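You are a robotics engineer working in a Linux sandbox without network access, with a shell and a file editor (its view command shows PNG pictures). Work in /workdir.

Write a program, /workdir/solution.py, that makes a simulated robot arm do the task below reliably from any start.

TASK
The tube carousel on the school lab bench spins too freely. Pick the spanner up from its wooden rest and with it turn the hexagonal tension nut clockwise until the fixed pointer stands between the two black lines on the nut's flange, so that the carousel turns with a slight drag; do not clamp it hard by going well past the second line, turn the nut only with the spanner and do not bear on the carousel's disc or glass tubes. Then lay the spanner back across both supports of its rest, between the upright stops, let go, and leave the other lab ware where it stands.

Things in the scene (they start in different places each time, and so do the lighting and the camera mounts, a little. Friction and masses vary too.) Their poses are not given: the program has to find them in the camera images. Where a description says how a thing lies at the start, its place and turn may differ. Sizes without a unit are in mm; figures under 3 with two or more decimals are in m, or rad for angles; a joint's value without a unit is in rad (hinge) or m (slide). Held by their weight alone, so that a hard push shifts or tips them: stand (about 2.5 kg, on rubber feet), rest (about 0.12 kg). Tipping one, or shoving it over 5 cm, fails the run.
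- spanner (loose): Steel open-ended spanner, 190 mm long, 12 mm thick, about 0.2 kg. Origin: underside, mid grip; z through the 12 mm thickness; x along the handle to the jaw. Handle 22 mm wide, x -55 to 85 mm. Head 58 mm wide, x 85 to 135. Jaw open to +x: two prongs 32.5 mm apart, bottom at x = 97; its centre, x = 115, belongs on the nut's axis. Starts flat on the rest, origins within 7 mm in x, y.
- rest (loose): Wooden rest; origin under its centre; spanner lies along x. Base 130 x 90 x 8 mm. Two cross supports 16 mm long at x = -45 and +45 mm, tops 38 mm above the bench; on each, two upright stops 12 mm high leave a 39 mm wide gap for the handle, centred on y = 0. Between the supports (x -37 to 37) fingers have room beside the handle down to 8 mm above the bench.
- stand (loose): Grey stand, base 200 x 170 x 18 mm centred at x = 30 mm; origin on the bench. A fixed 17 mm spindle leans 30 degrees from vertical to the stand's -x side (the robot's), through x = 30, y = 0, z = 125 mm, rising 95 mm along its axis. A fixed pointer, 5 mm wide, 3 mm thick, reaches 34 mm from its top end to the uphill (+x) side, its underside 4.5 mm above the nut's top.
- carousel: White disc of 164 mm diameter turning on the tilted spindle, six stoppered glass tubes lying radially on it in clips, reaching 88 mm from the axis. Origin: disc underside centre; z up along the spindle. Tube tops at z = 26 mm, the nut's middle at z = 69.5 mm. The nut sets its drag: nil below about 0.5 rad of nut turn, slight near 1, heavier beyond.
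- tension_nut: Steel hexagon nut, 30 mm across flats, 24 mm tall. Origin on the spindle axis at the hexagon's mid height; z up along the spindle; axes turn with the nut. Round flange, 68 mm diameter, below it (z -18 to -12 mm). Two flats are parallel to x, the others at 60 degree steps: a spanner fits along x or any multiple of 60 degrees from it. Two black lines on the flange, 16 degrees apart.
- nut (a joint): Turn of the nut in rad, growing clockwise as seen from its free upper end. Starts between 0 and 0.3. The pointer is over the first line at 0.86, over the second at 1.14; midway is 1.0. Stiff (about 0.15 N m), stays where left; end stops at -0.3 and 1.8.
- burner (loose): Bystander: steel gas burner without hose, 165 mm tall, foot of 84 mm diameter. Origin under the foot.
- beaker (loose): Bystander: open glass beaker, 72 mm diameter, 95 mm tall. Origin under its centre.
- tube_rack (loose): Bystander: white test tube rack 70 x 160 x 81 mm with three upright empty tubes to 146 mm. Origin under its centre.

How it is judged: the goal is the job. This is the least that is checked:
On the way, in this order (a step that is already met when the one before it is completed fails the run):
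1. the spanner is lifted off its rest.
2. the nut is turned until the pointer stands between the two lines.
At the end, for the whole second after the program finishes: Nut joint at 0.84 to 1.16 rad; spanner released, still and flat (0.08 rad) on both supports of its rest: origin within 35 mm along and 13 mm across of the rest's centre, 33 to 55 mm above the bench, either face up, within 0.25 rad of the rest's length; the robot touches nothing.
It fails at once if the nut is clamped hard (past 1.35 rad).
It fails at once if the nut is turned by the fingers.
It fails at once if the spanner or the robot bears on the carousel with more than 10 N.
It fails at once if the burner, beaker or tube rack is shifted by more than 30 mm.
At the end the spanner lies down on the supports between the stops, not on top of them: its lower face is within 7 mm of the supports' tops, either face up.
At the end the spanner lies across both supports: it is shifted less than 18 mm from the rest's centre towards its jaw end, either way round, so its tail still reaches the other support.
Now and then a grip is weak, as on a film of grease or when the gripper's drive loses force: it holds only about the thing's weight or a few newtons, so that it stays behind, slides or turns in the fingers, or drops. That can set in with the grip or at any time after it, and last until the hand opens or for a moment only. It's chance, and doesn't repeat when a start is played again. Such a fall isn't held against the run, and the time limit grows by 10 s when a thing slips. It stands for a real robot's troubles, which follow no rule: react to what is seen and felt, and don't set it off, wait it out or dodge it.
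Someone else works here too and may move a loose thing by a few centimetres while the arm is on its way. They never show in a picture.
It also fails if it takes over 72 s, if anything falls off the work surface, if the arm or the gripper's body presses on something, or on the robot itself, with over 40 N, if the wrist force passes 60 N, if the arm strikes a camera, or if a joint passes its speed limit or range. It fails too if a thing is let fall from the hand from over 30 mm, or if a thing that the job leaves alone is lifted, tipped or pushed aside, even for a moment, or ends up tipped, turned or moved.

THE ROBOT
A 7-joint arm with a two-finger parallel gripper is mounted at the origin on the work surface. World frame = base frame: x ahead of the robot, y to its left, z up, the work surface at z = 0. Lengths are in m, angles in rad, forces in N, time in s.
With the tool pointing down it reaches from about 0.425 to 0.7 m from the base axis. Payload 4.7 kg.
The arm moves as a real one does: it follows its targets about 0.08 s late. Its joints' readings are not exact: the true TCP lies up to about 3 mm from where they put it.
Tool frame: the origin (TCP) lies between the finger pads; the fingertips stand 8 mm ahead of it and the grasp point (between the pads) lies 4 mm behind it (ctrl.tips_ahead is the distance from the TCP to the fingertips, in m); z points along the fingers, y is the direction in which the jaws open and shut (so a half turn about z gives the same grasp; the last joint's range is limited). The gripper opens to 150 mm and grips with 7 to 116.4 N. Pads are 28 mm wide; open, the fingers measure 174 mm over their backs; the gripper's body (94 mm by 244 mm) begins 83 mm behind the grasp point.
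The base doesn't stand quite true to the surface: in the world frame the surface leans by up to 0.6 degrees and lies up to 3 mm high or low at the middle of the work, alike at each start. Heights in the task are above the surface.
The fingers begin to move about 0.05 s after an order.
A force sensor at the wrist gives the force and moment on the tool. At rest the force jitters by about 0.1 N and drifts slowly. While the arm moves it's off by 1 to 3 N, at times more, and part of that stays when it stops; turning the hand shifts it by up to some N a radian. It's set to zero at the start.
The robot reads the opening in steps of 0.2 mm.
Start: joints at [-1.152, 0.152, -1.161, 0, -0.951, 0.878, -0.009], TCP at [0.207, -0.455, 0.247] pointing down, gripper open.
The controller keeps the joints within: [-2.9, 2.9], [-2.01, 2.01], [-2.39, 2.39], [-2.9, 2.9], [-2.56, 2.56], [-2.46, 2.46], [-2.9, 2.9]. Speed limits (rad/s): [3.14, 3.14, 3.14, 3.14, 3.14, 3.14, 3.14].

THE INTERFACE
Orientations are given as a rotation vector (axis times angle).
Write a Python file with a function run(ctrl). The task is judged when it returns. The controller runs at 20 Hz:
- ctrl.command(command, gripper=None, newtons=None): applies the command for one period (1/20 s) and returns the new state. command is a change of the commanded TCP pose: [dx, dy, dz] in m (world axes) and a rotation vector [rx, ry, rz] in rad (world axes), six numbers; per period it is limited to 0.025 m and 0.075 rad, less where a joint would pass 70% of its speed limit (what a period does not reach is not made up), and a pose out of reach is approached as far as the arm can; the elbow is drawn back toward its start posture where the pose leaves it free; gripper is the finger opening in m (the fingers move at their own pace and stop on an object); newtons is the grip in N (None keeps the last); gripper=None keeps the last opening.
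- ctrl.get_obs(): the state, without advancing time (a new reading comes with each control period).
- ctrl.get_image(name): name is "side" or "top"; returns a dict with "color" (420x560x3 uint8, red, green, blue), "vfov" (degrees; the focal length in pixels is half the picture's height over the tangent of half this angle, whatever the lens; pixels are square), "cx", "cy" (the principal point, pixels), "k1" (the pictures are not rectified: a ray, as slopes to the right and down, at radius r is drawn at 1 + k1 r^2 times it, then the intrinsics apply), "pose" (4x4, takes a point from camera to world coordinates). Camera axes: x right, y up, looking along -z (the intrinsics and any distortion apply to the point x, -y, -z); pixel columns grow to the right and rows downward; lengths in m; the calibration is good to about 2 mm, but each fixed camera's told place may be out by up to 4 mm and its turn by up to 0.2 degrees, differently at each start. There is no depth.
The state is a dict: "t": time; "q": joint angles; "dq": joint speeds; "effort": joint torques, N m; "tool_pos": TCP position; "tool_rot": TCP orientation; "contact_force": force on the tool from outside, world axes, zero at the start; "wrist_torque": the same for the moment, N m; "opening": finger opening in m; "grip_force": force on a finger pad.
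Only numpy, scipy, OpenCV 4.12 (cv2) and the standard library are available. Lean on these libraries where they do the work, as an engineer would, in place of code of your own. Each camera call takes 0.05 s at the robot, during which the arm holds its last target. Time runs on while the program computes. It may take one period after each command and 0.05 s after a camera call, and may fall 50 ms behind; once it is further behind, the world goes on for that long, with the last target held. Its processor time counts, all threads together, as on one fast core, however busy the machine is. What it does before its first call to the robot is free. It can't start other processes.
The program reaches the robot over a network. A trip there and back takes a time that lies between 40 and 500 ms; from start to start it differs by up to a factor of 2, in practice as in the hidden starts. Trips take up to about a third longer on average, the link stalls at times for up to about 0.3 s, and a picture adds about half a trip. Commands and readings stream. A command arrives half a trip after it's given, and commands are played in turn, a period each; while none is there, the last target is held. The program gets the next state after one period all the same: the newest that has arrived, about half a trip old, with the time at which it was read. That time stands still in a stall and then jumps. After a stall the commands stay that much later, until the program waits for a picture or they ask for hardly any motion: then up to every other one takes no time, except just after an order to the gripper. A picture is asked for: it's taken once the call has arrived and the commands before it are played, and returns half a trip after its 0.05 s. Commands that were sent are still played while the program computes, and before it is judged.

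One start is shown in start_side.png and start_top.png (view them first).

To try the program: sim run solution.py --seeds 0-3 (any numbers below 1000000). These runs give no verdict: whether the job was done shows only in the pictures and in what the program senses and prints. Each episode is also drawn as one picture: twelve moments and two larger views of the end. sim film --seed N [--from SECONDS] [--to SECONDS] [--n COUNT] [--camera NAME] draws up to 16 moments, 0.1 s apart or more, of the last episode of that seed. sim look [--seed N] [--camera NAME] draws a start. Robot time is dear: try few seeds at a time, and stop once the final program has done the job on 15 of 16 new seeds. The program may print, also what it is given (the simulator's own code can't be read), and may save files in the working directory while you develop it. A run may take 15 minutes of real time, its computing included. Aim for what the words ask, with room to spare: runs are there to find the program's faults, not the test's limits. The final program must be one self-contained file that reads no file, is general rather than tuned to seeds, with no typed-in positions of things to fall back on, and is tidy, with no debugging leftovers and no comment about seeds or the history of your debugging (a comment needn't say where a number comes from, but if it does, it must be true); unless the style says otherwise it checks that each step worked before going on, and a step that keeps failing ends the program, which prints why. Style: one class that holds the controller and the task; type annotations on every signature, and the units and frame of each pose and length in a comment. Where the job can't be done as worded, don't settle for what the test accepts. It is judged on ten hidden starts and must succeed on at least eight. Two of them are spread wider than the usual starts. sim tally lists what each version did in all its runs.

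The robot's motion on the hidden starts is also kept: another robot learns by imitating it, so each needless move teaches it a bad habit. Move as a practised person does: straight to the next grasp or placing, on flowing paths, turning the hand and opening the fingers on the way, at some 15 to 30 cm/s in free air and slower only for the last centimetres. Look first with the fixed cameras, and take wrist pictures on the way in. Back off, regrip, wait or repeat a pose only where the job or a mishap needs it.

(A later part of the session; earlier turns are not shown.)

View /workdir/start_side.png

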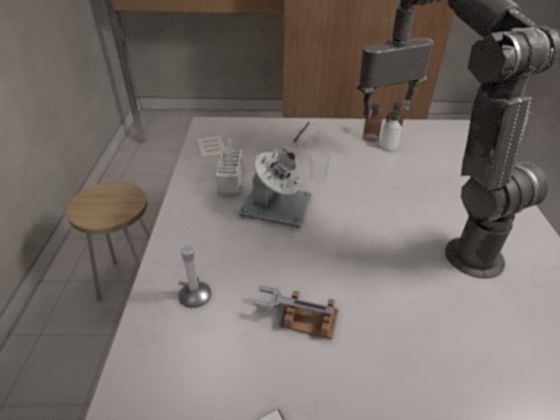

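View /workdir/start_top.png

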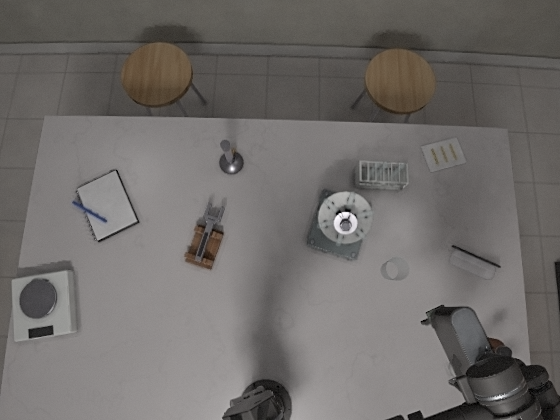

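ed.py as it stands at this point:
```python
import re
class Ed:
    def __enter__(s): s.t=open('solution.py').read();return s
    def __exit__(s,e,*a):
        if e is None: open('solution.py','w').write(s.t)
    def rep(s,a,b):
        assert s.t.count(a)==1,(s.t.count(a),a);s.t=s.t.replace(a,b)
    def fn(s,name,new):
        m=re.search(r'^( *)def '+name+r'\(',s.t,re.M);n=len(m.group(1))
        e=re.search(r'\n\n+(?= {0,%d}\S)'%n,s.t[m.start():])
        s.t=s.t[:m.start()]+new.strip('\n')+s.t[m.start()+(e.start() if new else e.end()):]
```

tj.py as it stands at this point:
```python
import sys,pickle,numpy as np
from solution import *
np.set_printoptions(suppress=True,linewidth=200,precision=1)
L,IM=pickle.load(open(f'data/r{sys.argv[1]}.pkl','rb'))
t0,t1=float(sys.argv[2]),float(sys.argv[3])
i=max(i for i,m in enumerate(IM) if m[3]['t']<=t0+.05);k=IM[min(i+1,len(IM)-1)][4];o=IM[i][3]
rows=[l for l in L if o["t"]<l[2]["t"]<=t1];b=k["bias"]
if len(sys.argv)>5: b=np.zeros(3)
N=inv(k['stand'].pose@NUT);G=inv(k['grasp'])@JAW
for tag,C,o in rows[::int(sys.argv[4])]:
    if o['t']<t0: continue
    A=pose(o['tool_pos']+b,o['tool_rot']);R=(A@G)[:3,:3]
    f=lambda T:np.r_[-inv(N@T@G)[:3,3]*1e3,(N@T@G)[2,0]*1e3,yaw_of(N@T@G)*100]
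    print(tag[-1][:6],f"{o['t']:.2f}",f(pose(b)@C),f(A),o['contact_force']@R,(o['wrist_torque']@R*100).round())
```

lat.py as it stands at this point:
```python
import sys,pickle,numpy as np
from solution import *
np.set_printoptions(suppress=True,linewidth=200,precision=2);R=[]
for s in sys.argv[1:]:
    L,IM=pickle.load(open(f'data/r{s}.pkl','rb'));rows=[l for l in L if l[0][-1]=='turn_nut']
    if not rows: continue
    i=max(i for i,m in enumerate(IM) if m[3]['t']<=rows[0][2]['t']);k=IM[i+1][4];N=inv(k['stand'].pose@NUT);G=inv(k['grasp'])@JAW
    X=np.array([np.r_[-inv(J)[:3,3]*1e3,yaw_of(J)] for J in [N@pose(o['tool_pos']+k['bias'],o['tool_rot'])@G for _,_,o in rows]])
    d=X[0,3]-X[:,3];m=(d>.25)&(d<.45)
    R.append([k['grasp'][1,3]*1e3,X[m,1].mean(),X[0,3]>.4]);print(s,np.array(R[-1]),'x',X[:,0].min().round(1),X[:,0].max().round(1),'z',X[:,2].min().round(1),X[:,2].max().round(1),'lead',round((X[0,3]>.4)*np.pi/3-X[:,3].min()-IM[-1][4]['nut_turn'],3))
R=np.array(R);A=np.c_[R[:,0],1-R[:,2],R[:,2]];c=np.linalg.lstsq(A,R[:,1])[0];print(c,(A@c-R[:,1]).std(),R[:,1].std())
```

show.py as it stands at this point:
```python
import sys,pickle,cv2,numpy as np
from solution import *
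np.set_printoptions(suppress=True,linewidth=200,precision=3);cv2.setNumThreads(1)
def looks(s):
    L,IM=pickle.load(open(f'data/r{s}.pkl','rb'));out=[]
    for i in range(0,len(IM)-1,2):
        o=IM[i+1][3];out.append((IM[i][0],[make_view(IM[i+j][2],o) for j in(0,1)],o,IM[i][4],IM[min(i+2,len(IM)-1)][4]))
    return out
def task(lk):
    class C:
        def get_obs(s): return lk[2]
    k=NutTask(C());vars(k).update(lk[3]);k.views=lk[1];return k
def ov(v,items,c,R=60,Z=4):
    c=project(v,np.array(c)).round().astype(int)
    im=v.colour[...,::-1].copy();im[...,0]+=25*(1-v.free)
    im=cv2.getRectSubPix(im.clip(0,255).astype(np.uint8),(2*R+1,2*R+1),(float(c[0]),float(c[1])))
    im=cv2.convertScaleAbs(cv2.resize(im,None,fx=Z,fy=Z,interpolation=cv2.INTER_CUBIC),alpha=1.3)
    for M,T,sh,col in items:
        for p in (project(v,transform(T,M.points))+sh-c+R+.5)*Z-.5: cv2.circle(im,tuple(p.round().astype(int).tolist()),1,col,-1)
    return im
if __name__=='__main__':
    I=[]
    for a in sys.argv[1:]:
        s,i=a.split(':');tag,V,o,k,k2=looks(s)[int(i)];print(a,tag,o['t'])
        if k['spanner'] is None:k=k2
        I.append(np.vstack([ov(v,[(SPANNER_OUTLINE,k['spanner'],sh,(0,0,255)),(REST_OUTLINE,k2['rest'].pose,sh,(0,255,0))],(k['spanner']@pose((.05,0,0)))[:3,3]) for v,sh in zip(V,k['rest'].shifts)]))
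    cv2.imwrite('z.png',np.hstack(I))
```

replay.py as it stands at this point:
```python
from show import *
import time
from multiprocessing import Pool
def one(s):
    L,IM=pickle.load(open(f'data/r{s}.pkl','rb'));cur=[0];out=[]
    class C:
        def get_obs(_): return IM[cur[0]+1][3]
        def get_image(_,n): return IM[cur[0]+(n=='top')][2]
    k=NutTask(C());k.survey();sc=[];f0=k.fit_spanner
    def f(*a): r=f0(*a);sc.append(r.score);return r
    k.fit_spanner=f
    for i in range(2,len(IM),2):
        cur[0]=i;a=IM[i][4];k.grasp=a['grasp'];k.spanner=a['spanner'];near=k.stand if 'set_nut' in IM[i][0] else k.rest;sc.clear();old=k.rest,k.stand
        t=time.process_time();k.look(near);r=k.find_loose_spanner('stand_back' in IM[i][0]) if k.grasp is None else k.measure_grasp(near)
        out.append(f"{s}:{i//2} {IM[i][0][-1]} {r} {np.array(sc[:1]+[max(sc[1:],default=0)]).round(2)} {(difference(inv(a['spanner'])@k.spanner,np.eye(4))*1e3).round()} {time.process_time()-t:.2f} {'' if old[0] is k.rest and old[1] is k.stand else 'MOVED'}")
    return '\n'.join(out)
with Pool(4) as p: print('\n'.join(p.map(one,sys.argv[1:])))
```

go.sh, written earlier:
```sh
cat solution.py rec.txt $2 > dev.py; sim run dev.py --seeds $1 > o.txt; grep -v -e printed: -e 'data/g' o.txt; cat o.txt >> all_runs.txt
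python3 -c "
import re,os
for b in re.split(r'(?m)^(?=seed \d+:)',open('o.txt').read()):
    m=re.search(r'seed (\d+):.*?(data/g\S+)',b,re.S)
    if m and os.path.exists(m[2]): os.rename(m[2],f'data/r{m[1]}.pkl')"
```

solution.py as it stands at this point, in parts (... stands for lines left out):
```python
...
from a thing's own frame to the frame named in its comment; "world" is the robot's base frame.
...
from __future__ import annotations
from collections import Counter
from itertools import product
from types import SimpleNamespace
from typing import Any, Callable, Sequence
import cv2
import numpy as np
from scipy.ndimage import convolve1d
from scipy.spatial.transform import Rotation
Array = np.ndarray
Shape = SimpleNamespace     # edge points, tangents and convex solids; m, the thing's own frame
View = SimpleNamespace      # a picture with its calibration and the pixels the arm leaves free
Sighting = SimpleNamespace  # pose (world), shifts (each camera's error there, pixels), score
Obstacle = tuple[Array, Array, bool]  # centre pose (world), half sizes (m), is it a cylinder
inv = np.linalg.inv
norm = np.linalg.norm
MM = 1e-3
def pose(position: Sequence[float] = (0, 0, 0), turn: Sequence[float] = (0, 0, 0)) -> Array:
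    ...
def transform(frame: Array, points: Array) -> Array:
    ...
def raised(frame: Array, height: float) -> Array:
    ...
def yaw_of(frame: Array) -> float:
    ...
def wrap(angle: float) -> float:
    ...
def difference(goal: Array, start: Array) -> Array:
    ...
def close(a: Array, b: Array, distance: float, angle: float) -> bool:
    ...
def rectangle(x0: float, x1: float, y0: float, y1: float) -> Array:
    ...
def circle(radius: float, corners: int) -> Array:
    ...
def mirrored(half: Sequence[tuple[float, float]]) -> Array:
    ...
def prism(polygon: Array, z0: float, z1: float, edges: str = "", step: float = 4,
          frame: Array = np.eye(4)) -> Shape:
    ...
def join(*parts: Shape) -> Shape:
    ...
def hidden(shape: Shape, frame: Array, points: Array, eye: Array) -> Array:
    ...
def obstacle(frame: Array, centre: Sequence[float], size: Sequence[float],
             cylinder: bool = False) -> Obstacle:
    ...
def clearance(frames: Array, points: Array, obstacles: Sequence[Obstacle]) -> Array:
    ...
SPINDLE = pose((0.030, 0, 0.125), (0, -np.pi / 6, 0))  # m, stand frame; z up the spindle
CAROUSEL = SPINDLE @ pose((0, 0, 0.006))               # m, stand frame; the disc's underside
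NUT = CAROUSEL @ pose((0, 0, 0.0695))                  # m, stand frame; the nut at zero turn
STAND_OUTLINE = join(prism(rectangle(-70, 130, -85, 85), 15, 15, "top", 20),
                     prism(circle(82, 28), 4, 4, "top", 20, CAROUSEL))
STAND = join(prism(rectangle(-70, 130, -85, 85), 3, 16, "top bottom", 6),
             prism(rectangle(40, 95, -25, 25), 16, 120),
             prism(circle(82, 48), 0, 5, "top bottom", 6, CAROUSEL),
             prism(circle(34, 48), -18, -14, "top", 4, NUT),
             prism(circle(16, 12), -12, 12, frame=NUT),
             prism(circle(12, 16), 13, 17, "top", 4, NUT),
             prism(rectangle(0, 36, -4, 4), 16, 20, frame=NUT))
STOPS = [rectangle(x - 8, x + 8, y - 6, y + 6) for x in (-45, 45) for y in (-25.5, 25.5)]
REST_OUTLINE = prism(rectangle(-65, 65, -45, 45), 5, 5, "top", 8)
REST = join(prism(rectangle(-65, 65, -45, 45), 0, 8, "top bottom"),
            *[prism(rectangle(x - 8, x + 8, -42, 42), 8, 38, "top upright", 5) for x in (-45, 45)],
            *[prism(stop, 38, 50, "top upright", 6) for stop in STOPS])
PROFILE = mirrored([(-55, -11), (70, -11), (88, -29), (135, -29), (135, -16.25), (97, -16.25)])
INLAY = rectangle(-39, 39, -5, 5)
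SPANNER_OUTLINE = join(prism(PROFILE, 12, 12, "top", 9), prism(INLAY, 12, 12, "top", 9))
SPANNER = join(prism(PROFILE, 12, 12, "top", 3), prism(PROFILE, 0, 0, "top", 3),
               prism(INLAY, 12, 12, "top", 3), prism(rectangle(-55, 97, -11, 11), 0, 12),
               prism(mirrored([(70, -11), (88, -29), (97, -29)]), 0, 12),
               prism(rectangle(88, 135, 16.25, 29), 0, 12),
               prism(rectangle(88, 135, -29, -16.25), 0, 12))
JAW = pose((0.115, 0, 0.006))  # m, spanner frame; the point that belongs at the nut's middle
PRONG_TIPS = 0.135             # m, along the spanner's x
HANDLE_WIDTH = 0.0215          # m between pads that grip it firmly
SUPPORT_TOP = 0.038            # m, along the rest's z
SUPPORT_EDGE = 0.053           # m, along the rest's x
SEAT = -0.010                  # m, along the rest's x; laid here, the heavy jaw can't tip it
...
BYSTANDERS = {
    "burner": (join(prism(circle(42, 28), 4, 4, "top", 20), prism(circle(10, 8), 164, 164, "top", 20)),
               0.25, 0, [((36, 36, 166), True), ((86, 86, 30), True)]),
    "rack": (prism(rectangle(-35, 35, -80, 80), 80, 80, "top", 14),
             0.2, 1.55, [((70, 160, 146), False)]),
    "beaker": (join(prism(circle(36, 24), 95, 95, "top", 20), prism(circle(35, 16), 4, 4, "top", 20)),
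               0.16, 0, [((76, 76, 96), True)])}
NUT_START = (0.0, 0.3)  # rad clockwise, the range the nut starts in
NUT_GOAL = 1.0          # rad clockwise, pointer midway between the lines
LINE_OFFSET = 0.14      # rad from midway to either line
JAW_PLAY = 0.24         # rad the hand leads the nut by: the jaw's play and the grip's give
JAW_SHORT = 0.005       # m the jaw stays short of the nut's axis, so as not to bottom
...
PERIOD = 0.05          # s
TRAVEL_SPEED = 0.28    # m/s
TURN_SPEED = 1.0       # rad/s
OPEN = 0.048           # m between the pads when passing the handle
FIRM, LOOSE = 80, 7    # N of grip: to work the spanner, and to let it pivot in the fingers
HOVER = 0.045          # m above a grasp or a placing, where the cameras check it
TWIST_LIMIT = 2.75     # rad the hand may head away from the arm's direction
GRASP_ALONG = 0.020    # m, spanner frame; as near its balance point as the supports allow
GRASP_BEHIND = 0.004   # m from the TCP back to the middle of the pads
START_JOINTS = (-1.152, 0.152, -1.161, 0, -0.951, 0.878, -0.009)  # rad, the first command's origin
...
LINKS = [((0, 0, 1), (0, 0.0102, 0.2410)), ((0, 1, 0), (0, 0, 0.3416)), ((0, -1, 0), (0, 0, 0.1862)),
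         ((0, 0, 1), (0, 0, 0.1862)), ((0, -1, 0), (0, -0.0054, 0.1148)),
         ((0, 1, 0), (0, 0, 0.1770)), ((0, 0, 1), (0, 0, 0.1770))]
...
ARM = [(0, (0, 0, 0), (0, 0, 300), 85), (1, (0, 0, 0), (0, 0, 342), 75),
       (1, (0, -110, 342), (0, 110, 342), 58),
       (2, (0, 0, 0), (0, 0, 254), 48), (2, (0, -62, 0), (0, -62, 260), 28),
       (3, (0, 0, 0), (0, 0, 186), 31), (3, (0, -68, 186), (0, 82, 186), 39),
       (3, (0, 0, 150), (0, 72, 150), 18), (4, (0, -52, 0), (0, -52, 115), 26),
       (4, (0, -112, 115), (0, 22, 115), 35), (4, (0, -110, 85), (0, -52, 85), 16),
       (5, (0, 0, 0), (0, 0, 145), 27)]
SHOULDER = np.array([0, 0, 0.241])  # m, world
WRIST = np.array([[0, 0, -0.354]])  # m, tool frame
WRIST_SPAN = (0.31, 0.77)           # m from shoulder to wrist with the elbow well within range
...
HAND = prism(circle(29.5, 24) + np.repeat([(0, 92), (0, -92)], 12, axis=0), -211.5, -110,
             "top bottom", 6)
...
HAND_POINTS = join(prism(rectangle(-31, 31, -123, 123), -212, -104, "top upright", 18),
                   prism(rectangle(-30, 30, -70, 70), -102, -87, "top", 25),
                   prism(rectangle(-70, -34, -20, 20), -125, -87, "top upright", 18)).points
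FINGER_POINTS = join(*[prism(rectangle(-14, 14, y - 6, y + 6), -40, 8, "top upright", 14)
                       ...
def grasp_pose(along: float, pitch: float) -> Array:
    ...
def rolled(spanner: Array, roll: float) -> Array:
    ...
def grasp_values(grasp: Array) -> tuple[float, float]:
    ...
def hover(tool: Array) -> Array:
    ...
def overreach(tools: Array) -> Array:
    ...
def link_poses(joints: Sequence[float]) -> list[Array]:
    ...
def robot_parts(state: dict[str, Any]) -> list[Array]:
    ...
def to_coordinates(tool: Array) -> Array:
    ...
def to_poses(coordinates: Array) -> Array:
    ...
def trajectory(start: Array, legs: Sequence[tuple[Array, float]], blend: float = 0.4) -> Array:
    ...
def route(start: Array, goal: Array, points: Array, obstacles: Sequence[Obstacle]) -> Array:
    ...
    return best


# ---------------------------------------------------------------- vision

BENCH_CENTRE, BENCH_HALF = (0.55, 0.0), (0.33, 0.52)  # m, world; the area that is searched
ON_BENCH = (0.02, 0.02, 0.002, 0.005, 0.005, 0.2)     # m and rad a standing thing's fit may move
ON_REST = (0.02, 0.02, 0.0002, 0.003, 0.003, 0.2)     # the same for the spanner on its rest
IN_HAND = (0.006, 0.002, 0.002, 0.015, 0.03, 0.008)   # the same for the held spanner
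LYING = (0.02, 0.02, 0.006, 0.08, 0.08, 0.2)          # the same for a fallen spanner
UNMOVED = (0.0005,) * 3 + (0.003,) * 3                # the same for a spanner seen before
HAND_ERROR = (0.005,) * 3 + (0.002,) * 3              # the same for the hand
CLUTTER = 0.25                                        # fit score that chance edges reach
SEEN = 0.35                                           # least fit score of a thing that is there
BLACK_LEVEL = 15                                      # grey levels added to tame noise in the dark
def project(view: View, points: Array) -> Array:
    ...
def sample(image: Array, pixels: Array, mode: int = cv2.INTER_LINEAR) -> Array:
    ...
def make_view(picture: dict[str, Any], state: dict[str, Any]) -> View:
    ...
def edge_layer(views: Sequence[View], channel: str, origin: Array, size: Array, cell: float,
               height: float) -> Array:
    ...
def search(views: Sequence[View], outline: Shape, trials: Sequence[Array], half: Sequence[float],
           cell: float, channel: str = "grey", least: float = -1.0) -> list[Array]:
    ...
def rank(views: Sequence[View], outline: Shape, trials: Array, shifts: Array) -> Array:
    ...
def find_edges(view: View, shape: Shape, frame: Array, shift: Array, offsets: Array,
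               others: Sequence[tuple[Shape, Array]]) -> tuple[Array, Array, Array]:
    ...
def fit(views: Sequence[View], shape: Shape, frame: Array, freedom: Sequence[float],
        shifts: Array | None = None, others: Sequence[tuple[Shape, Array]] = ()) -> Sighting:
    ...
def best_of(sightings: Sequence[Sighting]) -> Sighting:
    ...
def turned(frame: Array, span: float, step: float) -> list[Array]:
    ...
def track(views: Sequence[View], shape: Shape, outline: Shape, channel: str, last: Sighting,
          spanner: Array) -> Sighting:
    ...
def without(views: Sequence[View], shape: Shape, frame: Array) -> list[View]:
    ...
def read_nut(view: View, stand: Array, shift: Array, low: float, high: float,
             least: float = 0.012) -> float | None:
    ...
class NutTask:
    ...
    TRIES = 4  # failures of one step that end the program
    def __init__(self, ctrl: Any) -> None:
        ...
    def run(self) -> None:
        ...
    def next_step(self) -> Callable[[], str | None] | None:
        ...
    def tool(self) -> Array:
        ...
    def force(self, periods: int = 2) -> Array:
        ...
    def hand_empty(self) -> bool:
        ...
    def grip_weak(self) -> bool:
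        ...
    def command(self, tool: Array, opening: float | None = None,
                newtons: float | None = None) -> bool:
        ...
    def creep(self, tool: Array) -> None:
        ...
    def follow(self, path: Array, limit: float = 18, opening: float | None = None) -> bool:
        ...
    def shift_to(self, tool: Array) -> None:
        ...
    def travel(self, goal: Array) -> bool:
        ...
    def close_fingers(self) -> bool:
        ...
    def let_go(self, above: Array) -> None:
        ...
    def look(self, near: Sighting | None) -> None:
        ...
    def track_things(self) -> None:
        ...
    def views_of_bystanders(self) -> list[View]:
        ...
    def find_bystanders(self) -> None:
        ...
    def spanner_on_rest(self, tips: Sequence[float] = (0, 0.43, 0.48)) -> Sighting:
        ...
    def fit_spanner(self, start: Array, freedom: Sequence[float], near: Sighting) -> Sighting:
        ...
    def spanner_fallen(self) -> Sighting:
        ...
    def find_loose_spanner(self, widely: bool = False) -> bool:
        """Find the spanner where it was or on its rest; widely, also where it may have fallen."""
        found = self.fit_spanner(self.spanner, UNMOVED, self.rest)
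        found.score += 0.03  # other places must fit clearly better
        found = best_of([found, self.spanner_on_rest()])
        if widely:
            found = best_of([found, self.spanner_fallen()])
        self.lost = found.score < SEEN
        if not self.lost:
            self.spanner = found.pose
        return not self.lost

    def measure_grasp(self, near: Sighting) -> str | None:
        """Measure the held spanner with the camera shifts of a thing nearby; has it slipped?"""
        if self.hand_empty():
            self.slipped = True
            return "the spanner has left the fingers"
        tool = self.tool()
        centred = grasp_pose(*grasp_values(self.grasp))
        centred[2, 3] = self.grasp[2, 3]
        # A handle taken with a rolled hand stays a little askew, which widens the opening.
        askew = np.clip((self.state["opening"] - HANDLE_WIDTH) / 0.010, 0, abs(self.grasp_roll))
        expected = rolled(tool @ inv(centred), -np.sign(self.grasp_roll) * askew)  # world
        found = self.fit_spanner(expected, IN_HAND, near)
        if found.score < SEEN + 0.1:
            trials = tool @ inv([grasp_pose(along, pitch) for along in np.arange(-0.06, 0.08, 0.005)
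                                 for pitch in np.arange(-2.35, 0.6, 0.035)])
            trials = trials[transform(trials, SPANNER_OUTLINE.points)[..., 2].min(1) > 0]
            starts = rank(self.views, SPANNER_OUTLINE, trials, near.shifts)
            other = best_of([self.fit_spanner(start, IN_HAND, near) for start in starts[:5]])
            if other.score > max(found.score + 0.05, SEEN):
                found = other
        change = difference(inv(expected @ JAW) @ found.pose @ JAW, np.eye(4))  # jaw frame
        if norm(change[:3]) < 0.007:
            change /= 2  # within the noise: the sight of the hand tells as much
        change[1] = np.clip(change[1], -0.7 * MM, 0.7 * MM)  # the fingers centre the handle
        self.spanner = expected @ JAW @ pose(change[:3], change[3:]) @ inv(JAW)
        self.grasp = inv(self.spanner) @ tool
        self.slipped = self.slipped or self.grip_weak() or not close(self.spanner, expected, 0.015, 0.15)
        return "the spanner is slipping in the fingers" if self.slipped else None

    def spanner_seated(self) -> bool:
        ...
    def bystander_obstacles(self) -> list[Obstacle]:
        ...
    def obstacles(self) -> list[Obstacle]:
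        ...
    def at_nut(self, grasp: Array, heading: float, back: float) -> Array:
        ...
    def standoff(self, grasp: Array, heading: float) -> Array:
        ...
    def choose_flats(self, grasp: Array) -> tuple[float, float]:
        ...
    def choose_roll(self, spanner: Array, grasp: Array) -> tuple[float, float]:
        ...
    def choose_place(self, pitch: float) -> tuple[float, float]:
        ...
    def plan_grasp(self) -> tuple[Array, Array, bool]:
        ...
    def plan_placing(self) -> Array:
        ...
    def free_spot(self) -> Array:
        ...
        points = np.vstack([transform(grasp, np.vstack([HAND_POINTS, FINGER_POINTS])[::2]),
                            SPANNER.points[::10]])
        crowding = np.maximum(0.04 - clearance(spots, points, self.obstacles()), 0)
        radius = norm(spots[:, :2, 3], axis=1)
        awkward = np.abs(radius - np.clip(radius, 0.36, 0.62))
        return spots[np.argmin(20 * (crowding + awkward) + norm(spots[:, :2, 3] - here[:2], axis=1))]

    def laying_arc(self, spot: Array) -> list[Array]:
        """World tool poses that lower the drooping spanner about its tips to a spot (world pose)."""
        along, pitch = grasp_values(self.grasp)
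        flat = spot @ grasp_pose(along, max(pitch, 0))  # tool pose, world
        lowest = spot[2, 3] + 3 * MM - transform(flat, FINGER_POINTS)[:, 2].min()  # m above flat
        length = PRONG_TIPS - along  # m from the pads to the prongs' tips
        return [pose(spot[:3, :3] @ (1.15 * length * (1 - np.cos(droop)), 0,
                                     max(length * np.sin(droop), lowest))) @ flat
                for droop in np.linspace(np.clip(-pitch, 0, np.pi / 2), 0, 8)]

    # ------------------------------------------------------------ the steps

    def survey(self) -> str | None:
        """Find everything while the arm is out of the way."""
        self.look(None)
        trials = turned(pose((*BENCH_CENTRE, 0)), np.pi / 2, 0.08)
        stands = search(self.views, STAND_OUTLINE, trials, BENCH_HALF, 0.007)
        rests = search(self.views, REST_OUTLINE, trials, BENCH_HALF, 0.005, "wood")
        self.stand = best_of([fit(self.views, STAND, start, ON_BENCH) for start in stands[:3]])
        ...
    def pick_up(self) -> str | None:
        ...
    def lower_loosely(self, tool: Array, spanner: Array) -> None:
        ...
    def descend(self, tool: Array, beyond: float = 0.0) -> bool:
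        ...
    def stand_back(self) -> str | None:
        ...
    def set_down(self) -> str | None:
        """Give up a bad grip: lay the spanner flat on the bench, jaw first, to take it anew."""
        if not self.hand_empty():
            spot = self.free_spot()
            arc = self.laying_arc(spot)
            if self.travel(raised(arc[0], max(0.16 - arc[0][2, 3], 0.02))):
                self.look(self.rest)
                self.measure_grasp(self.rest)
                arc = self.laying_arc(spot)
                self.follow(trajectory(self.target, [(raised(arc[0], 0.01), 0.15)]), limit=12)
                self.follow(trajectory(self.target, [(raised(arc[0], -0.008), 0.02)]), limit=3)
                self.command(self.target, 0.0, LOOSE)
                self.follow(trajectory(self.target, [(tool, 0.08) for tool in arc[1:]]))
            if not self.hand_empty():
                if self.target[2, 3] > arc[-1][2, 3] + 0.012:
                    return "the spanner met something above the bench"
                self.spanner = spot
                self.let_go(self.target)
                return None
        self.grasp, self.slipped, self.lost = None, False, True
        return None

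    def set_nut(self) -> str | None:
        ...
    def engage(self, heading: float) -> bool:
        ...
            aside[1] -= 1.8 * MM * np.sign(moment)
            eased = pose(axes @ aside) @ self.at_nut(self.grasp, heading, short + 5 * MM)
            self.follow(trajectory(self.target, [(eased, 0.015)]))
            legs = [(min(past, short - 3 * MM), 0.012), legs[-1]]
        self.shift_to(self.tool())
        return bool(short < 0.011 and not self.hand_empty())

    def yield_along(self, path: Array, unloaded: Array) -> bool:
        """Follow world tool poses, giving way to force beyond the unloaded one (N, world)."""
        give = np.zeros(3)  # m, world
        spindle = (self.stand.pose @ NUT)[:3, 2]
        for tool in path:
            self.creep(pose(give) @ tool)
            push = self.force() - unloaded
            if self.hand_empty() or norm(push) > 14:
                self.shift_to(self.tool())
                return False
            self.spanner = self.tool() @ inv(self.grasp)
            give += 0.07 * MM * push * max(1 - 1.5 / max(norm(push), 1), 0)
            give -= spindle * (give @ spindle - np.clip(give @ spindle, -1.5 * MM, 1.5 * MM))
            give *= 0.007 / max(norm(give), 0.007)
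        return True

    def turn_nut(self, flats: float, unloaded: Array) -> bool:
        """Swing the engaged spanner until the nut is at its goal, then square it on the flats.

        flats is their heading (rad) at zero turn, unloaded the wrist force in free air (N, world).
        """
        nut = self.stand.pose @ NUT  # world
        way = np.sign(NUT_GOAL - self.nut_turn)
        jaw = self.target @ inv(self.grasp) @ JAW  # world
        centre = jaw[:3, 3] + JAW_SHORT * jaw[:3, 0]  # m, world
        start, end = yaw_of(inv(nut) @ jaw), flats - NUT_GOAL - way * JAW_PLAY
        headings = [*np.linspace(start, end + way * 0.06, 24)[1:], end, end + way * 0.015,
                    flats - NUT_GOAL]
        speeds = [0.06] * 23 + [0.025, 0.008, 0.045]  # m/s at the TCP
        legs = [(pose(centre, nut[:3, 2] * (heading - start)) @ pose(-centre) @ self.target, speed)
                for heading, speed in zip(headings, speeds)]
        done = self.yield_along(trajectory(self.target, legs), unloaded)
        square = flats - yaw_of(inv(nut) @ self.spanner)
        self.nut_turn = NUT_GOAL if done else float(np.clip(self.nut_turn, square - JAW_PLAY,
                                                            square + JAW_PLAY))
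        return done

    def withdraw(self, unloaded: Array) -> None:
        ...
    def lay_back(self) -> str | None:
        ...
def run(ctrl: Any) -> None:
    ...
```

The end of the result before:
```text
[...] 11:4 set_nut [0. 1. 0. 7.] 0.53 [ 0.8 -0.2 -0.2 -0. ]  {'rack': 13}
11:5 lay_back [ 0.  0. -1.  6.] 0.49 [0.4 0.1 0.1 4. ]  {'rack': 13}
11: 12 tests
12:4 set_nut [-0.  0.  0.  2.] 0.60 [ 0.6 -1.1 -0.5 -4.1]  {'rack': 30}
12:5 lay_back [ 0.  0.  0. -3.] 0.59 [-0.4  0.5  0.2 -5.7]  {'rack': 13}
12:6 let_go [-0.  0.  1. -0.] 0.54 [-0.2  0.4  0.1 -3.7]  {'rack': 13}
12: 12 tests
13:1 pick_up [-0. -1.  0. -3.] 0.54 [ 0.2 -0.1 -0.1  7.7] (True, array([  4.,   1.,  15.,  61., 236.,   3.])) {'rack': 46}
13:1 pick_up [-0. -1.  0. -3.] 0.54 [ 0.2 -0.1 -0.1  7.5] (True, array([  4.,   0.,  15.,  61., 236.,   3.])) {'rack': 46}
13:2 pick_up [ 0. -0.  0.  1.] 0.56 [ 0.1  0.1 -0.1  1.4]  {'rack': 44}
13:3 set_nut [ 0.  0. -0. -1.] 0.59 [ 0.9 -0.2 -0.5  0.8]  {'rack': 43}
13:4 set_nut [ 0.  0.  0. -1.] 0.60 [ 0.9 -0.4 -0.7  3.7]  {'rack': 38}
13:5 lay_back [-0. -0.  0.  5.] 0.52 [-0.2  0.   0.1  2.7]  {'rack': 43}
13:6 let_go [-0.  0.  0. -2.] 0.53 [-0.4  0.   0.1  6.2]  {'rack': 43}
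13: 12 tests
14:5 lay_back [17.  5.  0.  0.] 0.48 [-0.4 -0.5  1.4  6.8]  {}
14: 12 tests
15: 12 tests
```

```bash
cd /workdir; python3 - <<'E'
from ed import Ed
with Ed() as e:
    e.fn('track','''
def track(views: Sequence[View], shape: Shape, outline: Shape, channel: str, last: Sighting,
          spanner: Array) -> Sighting:
    """Find a standing thing again, though moved a little or behind the spanner (world pose)."""
    starts = search(views, outline, turned(last.pose, 0.48, 0.08), (0.08, 0.08), 0.004, channel)
    starts = [last.pose] + [start for start in starts[:2] if not close(start, last.pose, 0.007, 0.1)]
    again = best_of([fit(views, shape, start, ON_BENCH, last.shifts, [(SPANNER, spanner)])
                     for start in starts])
    if again.score < SEEN or close(again.pose, last.pose, 3 * MM, 0.035):
        return last
    return fit(views, shape, again.pose, ON_BENCH, last.shifts, [(SPANNER, spanner)])
''')
E
OMP_NUM_THREADS=1 python3 moved.py 6 8 14 15; . mk.sh
mk fd.txt "['set_nut','turn_nut']" 20 "0.0219,7" 9999
mk fe.txt "['lay_back','travel']" 30 "0.0219,7" 9999
bash go.sh 19 fd.txt; bash go.sh 20 fe.txt; bash go.sh 21 fa.txt
```

```text
6: 12 tests
8: 12 tests
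14:4 set_nut [-0.  0.  1. -8.] 0.56 [ 1.6 -0.1  0.1 14.5]  {}
14:5 lay_back [ -0.   0.   0. -10.] 0.54 [-0.5 -0.6  1.7  6.1]  {}
14:5 lay_back [ -0.   0.   0. -10.] 0.54 [-0.3 -0.7  1.8 10.9]  {}
14: 12 tests
15: 12 tests
seed 19: ran (42.48 s, 3.96 s of it while the program computed)
  peaks (forces smoothed over 0.04 s; joint_speed as a share of its limit): {'wrist_N': 22.31, 'joint_speed': 0.49}
      0.0-  0.4 survey None  nut 0.231 ()
      4.9-  4.9 find_loose_spanner True [-1.653  2.436 38.272] [ 0.    -0.001 -0.015] sc 0.47
      4.9-  6.2 descend True dF 1.8 q3 -1.32 op 48.1 gf 0
      6.2-  6.6 close_fingers True dF 2.7 q3 -1.33 op 21.5 gf 80
      7.7-  7.7 measure_grasp None [16.04   0.038  1.684] [-0.     0.003 -0.001] sc 0.46
     10.4- 10.4 measure_grasp None [16.901  0.044  0.907] [-0.     0.008 -0.001] sc 0.45
     10.4- 14.0 engage True dF 2.5 q3 -1.89 op 21.5 gf 80 nut-in-jaw [ 5.688  0.563 -3.436]
       FAULT at 14.925
     14.0- 17.2 turn_nut True dF 7.1 q3 -1.78 op 22.8 gf 7 nut 1.000 (1.0471975511965976,) nut-in-jaw [ 2.05  -3.69  -4.426]
     17.2- 18.7 withdraw None dF 5.5 q3 -1.91 op 22.1 gf 3
     19.2- 19.2 measure_grasp the spanner is slipping in the fingers [24.07   0.58   6.982] [ 0.012 -2.078 -0.017] sc 0.36
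      7.7- 19.2 set_nut the spanner is slipping in the fingers dF 7.1 q3 -1.91 op 22.1 gf 3 nut 0.985 () read 0.9851512764759073
    set_nut: the spanner is slipping in the fingers
     20.8- 20.8 measure_grasp the spanner is slipping in the fingers [22.085  0.542  6.636] [ 0.004 -2.073 -0.002] sc 0.46
     26.9- 26.9 find_loose_spanner False [ -72.653 -226.346    0.106] [-0.     0.    -0.306] sc 0.30
     19.2- 26.9 set_down None dF 9.1 q3 -1.92 op 48.1 gf 0
     29.2- 29.2 find_loose_spanner True [ -98.178 -217.477    0.365] [-0.     0.    -0.313] sc 0.61
     26.9- 29.2 stand_back None dF 2.9 q3 -1.69 op 48.1 gf 0
     32.5- 32.5 find_loose_spanner True [ -98.074 -217.546    0.334] [-0.     0.001 -0.313] sc 0.53
     32.5- 34.3 descend True dF 17.5 q3 -1.82 op 48.1 gf 8
     34.5- 34.8 close_fingers True dF 15.6 q3 -1.82 op 21.5 gf 84
     35.9- 35.9 measure_grasp None [20.061 -0.029  9.042] [ 0.    -0.002 -0.   ] sc 0.41
     38.4- 38.4 measure_grasp None [20.522  0.097  9.772] [-0.001 -0.013  0.001] sc 0.47
     38.4- 39.7 descend True dF 17.3 q3 -1.34 op 21.5 gf 80
     40.9- 40.9 find_loose_spanner True [-10.358  -0.759  38.665] [ 0.    -0.002 -0.003] sc 0.46
    Done: the nut stands at 0.99 rad and the spanner is on its rest.
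seed 19 drawn, picture: /workdir/pics/film_58_19.png
1 run
seed 20: ran (25.83 s, 1.58 s of it while the program computed)
  peaks (forces smoothed over 0.04 s; joint_speed as a share of its limit): {'wrist_N': 11.65, 'joint_speed': 0.49}
      0.0-  0.4 survey None  nut 0.209 ()
      4.5-  4.5 find_loose_spanner True [ 2.192 -0.414 38.24 ] [ 0.    -0.001 -0.015] sc 0.47
      4.5-  5.8 descend True dF 2.2 q3 -1.74 op 48.1 gf 0
      5.8-  6.2 close_fingers True dF 1.8 q3 -1.75 op 21.5 gf 82
      7.4-  7.4 measure_grasp None [11.727  0.742  1.982] [-0.005  0.    -0.002] sc 0.51
     10.4- 10.4 measure_grasp None [12.215 -0.06   0.479] [-0.003  0.007 -0.003] sc 0.49
     10.4- 13.6 engage True dF 1.8 q3 -1.76 op 21.5 gf 80 nut-in-jaw [ 5.891  0.492 -3.418]
     13.6- 16.8 turn_nut True dF 7.6 q3 -1.96 op 21.5 gf 80 nut 1.000 (1.0471975511965976,) nut-in-jaw [13.501  1.348 -1.726]
     16.8- 18.1 withdraw None dF 3.5 q3 -2.05 op 21.5 gf 80
     18.6- 18.6 measure_grasp None [10.083  0.601 -1.229] [-0.005  0.012 -0.   ] sc 0.55
      7.4- 18.6 set_nut None dF 7.8 q3 -2.05 op 21.5 gf 80 nut 1.000 () read 1.0004439365060294
       FAULT at 20.2
     18.6- 20.5 travel False dF 6.0 q3 -2.05 op 21.9 gf 5
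     21.0- 21.0 track_things None MOVED [-4.75  -2.151 -0.    -1.302 -0.907 15.089] 0.47 0.62
     21.0- 21.0 measure_grasp the spanner is slipping in the fingers [ 9.303 -0.121 -2.073] [-0.001  0.025  0.003] sc 0.22
     24.3- 24.3 find_loose_spanner True [-9.92  -4.904 38.04 ] [ 0.    -0.     0.001] sc 0.49
     18.6- 24.3 lay_back the spanner is slipping in the fingers dF 9.8 q3 -2.05 op 48.1 gf 0
    lay_back: the spanner is slipping in the fingers
    Done: the nut stands at 1.00 rad and the spanner is on its rest.
seed 20 drawn, picture: /workdir/pics/film_59_20.png
1 run
seed 21: ran (46.43 s, 4.46 s of it while the program computed)
  peaks (forces smoothed over 0.04 s; joint_speed as a share of its limit): {'wrist_N': 22.03, 'joint_speed': 0.36}
      0.0-  0.3 survey None  nut 0.097 ()
      4.8-  4.8 find_loose_spanner True [11.072  1.911 60.469] [0.001 0.479 0.001] sc 0.38
      4.8-  6.2 descend True dF 4.9 q3 -0.85 op 48.1 gf 0
      6.2-  6.5 close_fingers True dF 2.5 q3 -0.50 op 21.5 gf 80
      7.7-  7.7 measure_grasp None [ 6.407 -0.807  3.147] [ 0.001 -0.003  0.001] sc 0.38
       FAULT at 9.0167
      7.7-  9.4 travel False dF 4.2 q3 -1.45 op 22.1 gf 3
      9.8-  9.8 measure_grasp the spanner is slipping in the fingers [-51.543   8.804   7.121] [-0.012 -1.738  0.014] sc 0.54
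      7.7-  9.8 set_nut the spanner is slipping in the fingers dF 4.2 q3 -1.45 op 22.1 gf 3 nut 0.097 () read 0.09693447157520962
    set_nut: the spanner is slipping in the fingers
     11.8- 11.8 measure_grasp the spanner is slipping in the fingers [-7.061 -0.491  8.285] [ 0.014 -1.607 -0.01 ] sc 0.44
     19.0- 19.0 find_loose_spanner False [ -50.325 -223.178    0.128] [-0.     0.001  0.196] sc 0.32
      9.8- 19.0 set_down None dF 11.1 q3 -1.74 op 48.1 gf 0
     21.4- 21.4 find_loose_spanner True [ -71.959 -227.521   -1.268] [-0.     0.001  0.19 ] sc 0.64
     19.0- 21.4 stand_back None dF 3.3 q3 -1.68 op 48.1 gf 0
     24.9- 24.9 find_loose_spanner True [ -71.834 -227.647   -1.178] [0.    0.002 0.19 ] sc 0.53
     24.9- 27.0 descend True dF 21.0 q3 -1.72 op 48.1 gf 10
     27.1- 27.5 close_fingers True dF 11.4 q3 -1.72 op 21.5 gf 83
     28.7- 28.7 measure_grasp None [21.335 -0.061 10.879] [ 0.002 -0.006 -0.   ] sc 0.44
     31.4- 31.4 measure_grasp None [21.618  0.657 11.148] [-0.001 -0.016 -0.   ] sc 0.49
     31.4- 34.6 engage True dF 4.0 q3 -1.99 op 21.5 gf 80 nut-in-jaw [ 5.267 -0.184 -3.613]
     34.6- 37.8 turn_nut True dF 7.8 q3 -1.91 op 21.5 gf 80 nut 1.000 (1.0471975511965976,) nut-in-jaw [ 0.162 -0.173 -6.281]
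     37.8- 39.2 withdraw None dF 2.3 q3 -1.98 op 21.5 gf 80
     39.7- 39.7 measure_grasp None [22.475  0.253 12.803] [-0.001 -0.021  0.002] sc 0.54
     28.7- 39.7 set_nut None dF 8.0 q3 -1.99 op 21.5 gf 80 nut 0.977 () read 0.9773712532304504
     42.1- 42.1 measure_grasp None [22.755  0.64  12.174] [-0.003 -0.013  0.001] sc 0.46
     42.1- 43.5 descend True dF 2.2 q3 -1.14 op 21.5 gf 80
     44.8- 44.8 find_loose_spanner True [-10.223  -0.061  38.443] [ 0.    -0.001  0.001] sc 0.48
    Done: the nut stands at 0.98 rad and the spanner is on its rest.
seed 21 drawn, picture: /workdir/pics/film_60_21.png
1 run
```

```bash
cd /workdir; python3 tj.py 20 13.4 17.4 4; python3 tj.py 18 14.5 18.3 4; python3 lat.py 16 17 18 20 21; python3 show.py 20:5 19:5 21:3 21:4
```

View /workdir/z.png

```text
engage 13.54 [-5.3 -0.5  3.   0.  83.8] [-8.  -0.6  3.4  0.5 83.8] [-1.  -0.9  0.8] [78. 81.  6.]
turn_n 13.75 [-5.  -0.5  3.   0.  83.7] [-4.4 -0.1  3.3  1.  83.9] [-1.3 -1.1  0.9] [77. 80.  7.]
turn_n 13.94 [-4.9 -0.5  3.   0.  80.1] [-3.5 -0.1  3.3  1.4 83.7] [-1.7 -0.3  0.2] [79. 85.  7.]
turn_n 14.14 [-4.8 -0.5  3.   0.  69.9] [-2.3 -2.5  5.6  1.6 79.5] [-1.8  4.2 -0.8] [184. 123.  62.]
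turn_n 14.34 [-5.3  0.4  2.7  0.  58.7] [-2.9 -2.   5.8  0.9 68.9] [-2.7  3.8 -0.2] [183. 154.  67.]
turn_n 14.54 [-6.   1.5  2.6  0.  47.6] [-2.7 -1.7  6.   2.  57.7] [-3.4  2.9 -1.1] [146. 154.  62.]
turn_n 14.73 [-6.7  2.2  2.4  0.  36.5] [-2.6 -1.7  6.2  3.4 46.9] [-1.9 -0.  -1.1] [102. 169.  44.]
turn_n 14.94 [-7.3  2.3  2.   0.  25.3] [-2.5 -1.7  6.3  5.  35.2] [-3.4 -0.1 -2.1] [ 62. 181.  31.]
turn_n 15.14 [-8.1  2.2  1.6  0.  14.2] [-2.5 -1.7  6.2  6.5 23.9] [-4.1 -2.2 -1.1] [ 29. 188.  19.]
turn_n 15.33 [-8.8  1.8  1.5  0.   3.1] [-2.4 -1.8  6.2  8.4 13.1] [-1.7 -1.9 -0.8] [  6. 177.  15.]
turn_n 15.53 [-9.2  1.3  1.5  0.  -7.9] [-2.4 -1.9  6.4 10.1  2.4] [-1.5 -1.6 -2.7] [-18. 173.  10.]
turn_n 15.72 [ -9.6   1.    1.5   0.  -15.6] [-2.3 -2.   6.6 11.3 -8.5] [-1.5 -2.6 -3.7] [-41. 169.   3.]
turn_n 15.94 [ -9.9   0.7   1.5   0.  -18.4] [ -2.2  -2.1   6.7  12.4 -16.6] [-0.4 -1.9 -3.7] [-49. 160.   1.]
turn_n 16.13 [ -9.6   0.9   1.5   0.  -15.2] [ -2.4  -2.2   6.2  14.5 -18.8] [ 4.6 -1.8 -2. ] [-46.  36.   2.]
turn_n 16.33 [-8.4  1.2  1.5  0.  -7.5] [ -4.2  -2.1   6.4  12.5 -14.7] [ 1.1 -2.1  1.4] [-41.  81.  -6.]
turn_n 16.54 [-8.4  1.5  1.5  0.   0.6] [-10.5  -1.7   3.2   0.8  -6.8] [ 0.2 -1.7  1. ] [-18. 112.  -2.]
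turn_n 16.72 [-8.7  1.6  1.5  0.   4.5] [-13.1  -1.3   1.8  -2.7  -0.2] [-0.5 -0.2  0.4] [ -5. 117.   4.]
withdr 16.94 [-9.3  1.7  1.5  0.   4.7] [-12.2  -1.2   2.1  -1.6   3.8] [-0.3 -1.6  0.5] [ -3. 115.   3.]
withdr 17.14 [-16.3   1.7   1.5   0.    4.7] [-10.7  -0.5   2.3   0.4   4.3] [-1.  -2.   0.5] [-25. 126. -13.]
withdr 17.34 [-26.3   1.7   1.5   0.    4.7] [-14.4  -0.5   3.6   3.8   4.7] [ 1.  -2.4  1.2] [-19. 103.  -8.]
engage 14.58 [-6.  -0.5  3.  -0.  74.7] [-10.4  -0.5   3.4   0.4  74.7] [ 0.6 -1.4  0.8] [70. 83.  1.]
turn_n 14.78 [-5.  -0.5  3.  -0.  74.7] [-5.9 -0.5  3.4  0.7 74.7] [ 0.  -1.5  0.4] [70. 82.  3.]
turn_n 14.98 [-4.9 -0.5  3.   0.  72.6] [-5.  -0.5  3.4  0.4 74.6] [-0.  -1.7  0.3] [70. 84.  2.]
turn_n 15.18 [-4.8 -0.5  3.   0.  63.3] [-3.6 -2.4  3.3 -0.2 70.7] [-0.2 -1.7 -1.1] [ 96. 106.  23.]
turn_n 15.38 [-4.8 -0.5  3.   0.  51.8] [-0.7 -1.6  4.1  1.3 60.1] [-0.4 -1.6 -0. ] [64. 96.  3.]
turn_n 15.57 [-4.7 -0.4  3.   0.  40.3] [ 0.1 -1.6  4.3  2.8 49.2] [ 0.8 -2.3 -1.6] [ 36. 111.  11.]
turn_n 15.78 [-4.7 -0.5  2.8  0.  28.8] [ 0.3 -1.8  4.2  3.  37.6] [-0.1 -1.3 -2. ] [ 28. 126.  12.]
turn_n 15.98 [-4.7 -0.5  2.6  0.  17.4] [ 0.4 -1.8  4.1  3.1 25.5] [ 0.8 -2.4  0.5] [ 12. 123.  10.]
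turn_n 16.18 [-4.6 -0.5  2.6  0.   5.9] [ 0.5 -1.9  4.   3.2 13.9] [-0.  -0.9 -0.6] [ -1. 122.  11.]
turn_n 16.38 [-4.6 -0.5  2.6  0.  -5.5] [ 0.7 -2.   4.7  4.9  2.3] [ 1.1 -2.1 -2.4] [-12. 149.  10.]
turn_n 16.58 [ -4.7  -0.5   2.    0.  -14.4] [ 0.6 -2.1  5.1  8.3 -8.7] [ 5.2 -2.5 -4. ] [-17.  68.  13.]
turn_n 16.77 [ -3.9  -0.5   1.5   0.  -18.2] [  0.5  -2.1   4.3   9.9 -15.7] [ 5.4 -1.3 -1. ] [-25.   8.  17.]
turn_n 16.98 [ -2.9  -0.6   1.5   0.  -16. ] [  0.5  -2.    3.6   8.2 -18.4] [ 5.2 -0.9  2.7] [-42. -11.   9.]
turn_n 17.18 [-1.8 -0.9  1.9  0.  -8.4] [  0.3  -1.9   3.    6.  -15.3] [ 1.9 -1.6  4. ] [-35.  46.  -8.]
turn_n 17.38 [-1.9 -1.2  2.2  0.   0. ] [ 0.2 -1.7  1.4  0.8 -6.7] [ 2.1 -0.3  0.3] [-11. 106.  -1.]
turn_n 17.58 [-2.4 -1.3  2.2  0.   4.4] [ 1.5 -2.   2.6  1.2  1. ] [0.4 0.1 0.8] [ -1. 111.   3.]
withdr 17.77 [-2.5 -1.3  2.2  0.   4.7] [-1.3 -1.5  2.2 -2.6  4.3] [ 0.3 -0.6  0.9] [  2. 114.   2.]
withdr 17.98 [-7.5 -1.3  2.2  0.   4.7] [-2.5 -1.5  2.7  0.3  4.6] [ 1.7 -1.1  0.1] [  4. 104.   2.]
withdr 18.17 [-17.4  -1.3   2.2   0.    4.7] [-9.6 -1.8  2.7  0.   4.6] [ 1.8 -0.1  0.9] [  4. 110.   1.]
16 [0.59 0.6  0.  ] x -5.1 1.4 z 2.5 7.3 lead 0.234
17 [ 0.07 -0.16  1.  ] x -6.7 -0.3 z 2.4 4.3 lead 0.266
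18 [ 0.6  -1.73  1.  ] x -5.9 1.5 z 1.4 5.3 lead 0.231
20 [-0.06 -1.69  1.  ] x -13.5 -2.2 z 1.7 6.7 lead 0.235
21 [0.66 0.46 1.  ] x -4.6 0.5 z 3.7 7.1 lead 0.254
[ 0.86  0.09 -1.05] 0.8207711754020515 1.0195283434139562
20:5 ['', 'lay_back'] 20.9833
19:5 ['', 'set_down'] 20.775
21:3 ['', 'set_nut'] 9.7667
21:4 ['', 'set_down'] 11.8
```

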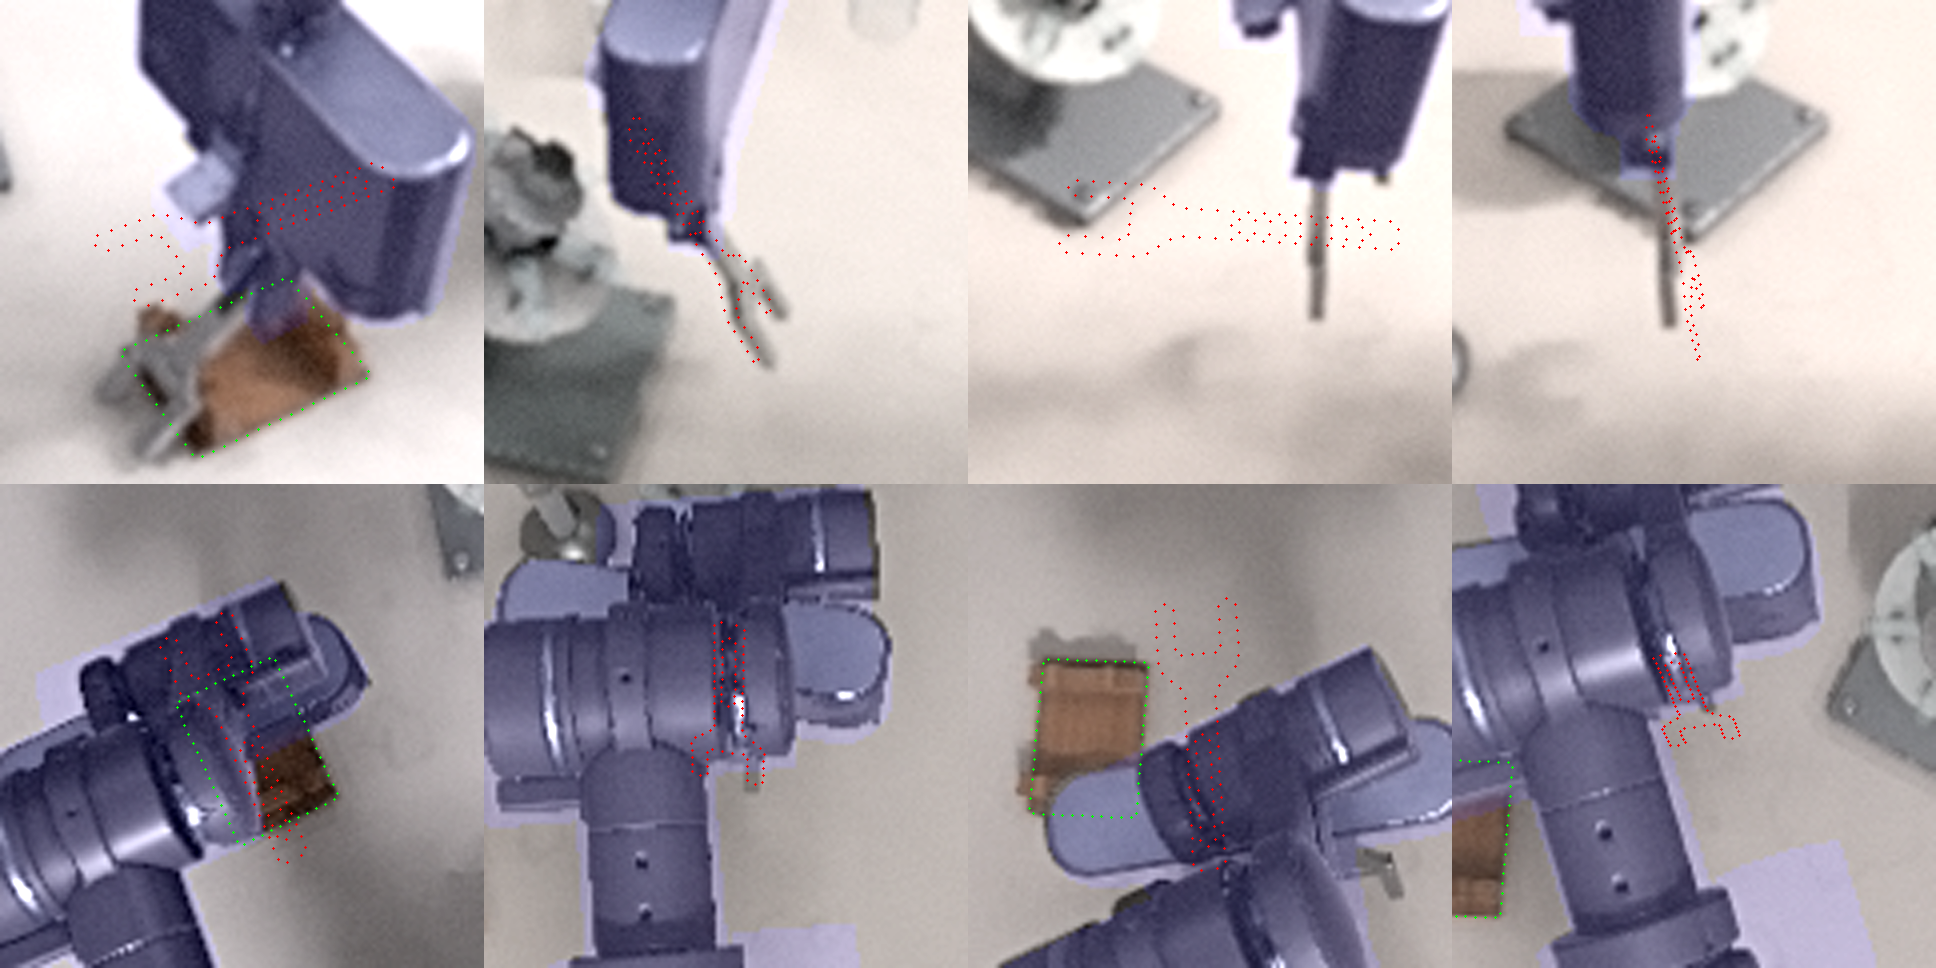

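```bash
cd /workdir; python3 - <<'E'
from ed import Ed
with Ed() as e:
    e.fn('yield_along','''
    def yield_along(self, path: Array, unloaded: Array) -> bool:
        """Follow world tool poses, giving way to force beyond the unloaded one (N, world)."""
        give, most = np.zeros(3), np.array([1.5, 5, 1.5]) * MM  # m, spanner axes
        for tool in path:
            axes = (tool @ inv(self.grasp))[:3, :3]  # the spanner's axes, world
            self.creep(pose(axes @ give) @ tool)
            push = (self.force() - unloaded) @ axes
            if self.hand_empty() or norm(push) > 14:
                self.shift_to(self.tool())
                return False
            self.spanner = self.tool() @ inv(self.grasp)
            give = np.clip(give + 0.07 * MM * (push - np.clip(push, -1.2, 1.2)), -most, most)
        return True
''')
    e.fn('laying_arc','''
    def laying_arc(self, spot: Array) -> list[Array]:
        """World tool poses that lower the drooping spanner about its tips to a spot (world pose)."""
        along, pitch = grasp_values(self.grasp)
        first = float(np.clip(-pitch, 0, np.pi / 2))  # rad of droop; the hand leans by any more
        length = PRONG_TIPS - along                   # m from the pads to the prongs' tips
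        arc = []
        for droop, lean in np.linspace((first, pitch + first), (0, max(pitch, 0)), 8):
            swing = (1.1 * length * (1 - np.cos(droop)), 0, length * np.sin(droop))  # m, spot frame
            tool = spot @ pose(swing) @ grasp_pose(along, lean)
            tips = transform(tool, FINGER_POINTS)[:, 2].min() - spot[2, 3]  # m above the bench
            arc.append(raised(tool, max(3 * MM - tips, 0)))
        return arc
''')
    e.rep('''        found = best_of([found, self.spanner_on_rest()])
        if widely:
''','''        found = best_of([found, self.spanner_on_rest()])
        if self.spanner[2, 3] < SUPPORT_TOP / 2:
            start = search(self.views, SPANNER_OUTLINE, turned(self.spanner, 0.2, 0.05),
                           (0.05, 0.05), 0.0025, "change")[0]
            found = best_of([found, self.fit_spanner(start, LEVEL, self.rest)])
        if widely:
''')
    e.rep("ON_REST = (0.02, 0.02, 0.0002, 0.003, 0.003, 0.2)     # the same for the spanner on its rest","LEVEL = (0.02, 0.02, 0.0002, 0.003, 0.003, 0.2)       # the same for a spanner of known height")
    e.rep("ON_REST","LEVEL")
    e.rep('''        self.slipped = self.slipped or self.grip_weak() or not close(self.spanner, expected, 0.015, 0.15)''','''        if (self.grip_weak() or found.score < CLUTTER + 0.03
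                or not close(self.spanner, expected, 0.015, 0.15)):
            self.slipped = True''')
E
cat > t11.py <<'E'
from show import *
L,IM=pickle.load(open('data/r20.pkl','rb'));cur=[0]
class C:
    def get_obs(_): return IM[cur[0]+1][3]
    def get_image(_,n): return IM[cur[0]+(n=='top')][2]
k=NutTask(C());k.survey();cur[0]=10;k.look(k.rest);T=k.tool();print(k.bias)
for dz in(0,.005,.01,.015):
    tr=T@inv([grasp_pose(a,p)@pose((0,0,-dz)) for a in np.arange(-.06,.08,.005) for p in np.arange(-2.35,.6,.035)]);tr=tr[transform(tr,SPANNER_OUTLINE.points)[...,2].min(1)>-.01]
    for s in rank(k.views,SPANNER_OUTLINE,tr,k.rest.shifts)[:3]: print(dz,np.array(grasp_values(inv(s)@T)),transform(s,SPANNER_OUTLINE.points)[:,2].min().round(3),k.fit_spanner(s,IN_HAND,k.rest).score.round(2))
E
export OMP_NUM_THREADS=1; python3 t11.py; python3 replay.py 19 21 | grep -e let_go -e stand_back
```

```text
[0.    0.001 0.004]
0 [-0.045 -0.565] 0.005 0.22
0 [-0.05 -0.6 ] -0.003 0.22
0 [-0.045 -0.6  ] -0.001 0.22
0.005 [-0.053 -0.565] -0.003 0.23
0.005 [-0.048 -0.53 ] 0.005 0.2
0.005 [-0.057 -0.355] 0.03 0.2
0.01 [-0.048 -0.32 ] 0.035 0.21
0.01 [-0.045 -0.495] 0.008 0.22
0.01 [-0.044 -0.46 ] 0.014 0.2
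0.015 [-0.049 -0.285] 0.036 0.21
0.015 [-0.064 -0.285] 0.032 0.18
0.015 [-0.047 -0.46 ] 0.009 0.21
19:6 let_go True [0.3  0.52] [-27.   0.  -0.   0.   0.  -1.] 0.28 
19:7 stand_back True [0.4  0.61] [-27.   1.   0.   0.   0.  -7.] 1.44 
19:11 let_go True [0.43 0.46] [-0. -1.  1.  0. -2. -3.] 0.21 
21:5 let_go True [0.32 0.51] [-21.   0.  -0.   0.   1.  -2.] 0.29 
21:6 stand_back True [0.42 0.64] [-22.  -0.  -1.   0.   0.  -6.] 1.34 
21:12 let_go True [0.48 0.47] [-0. -0.  0.  0. -1.  1.] 0.21
```

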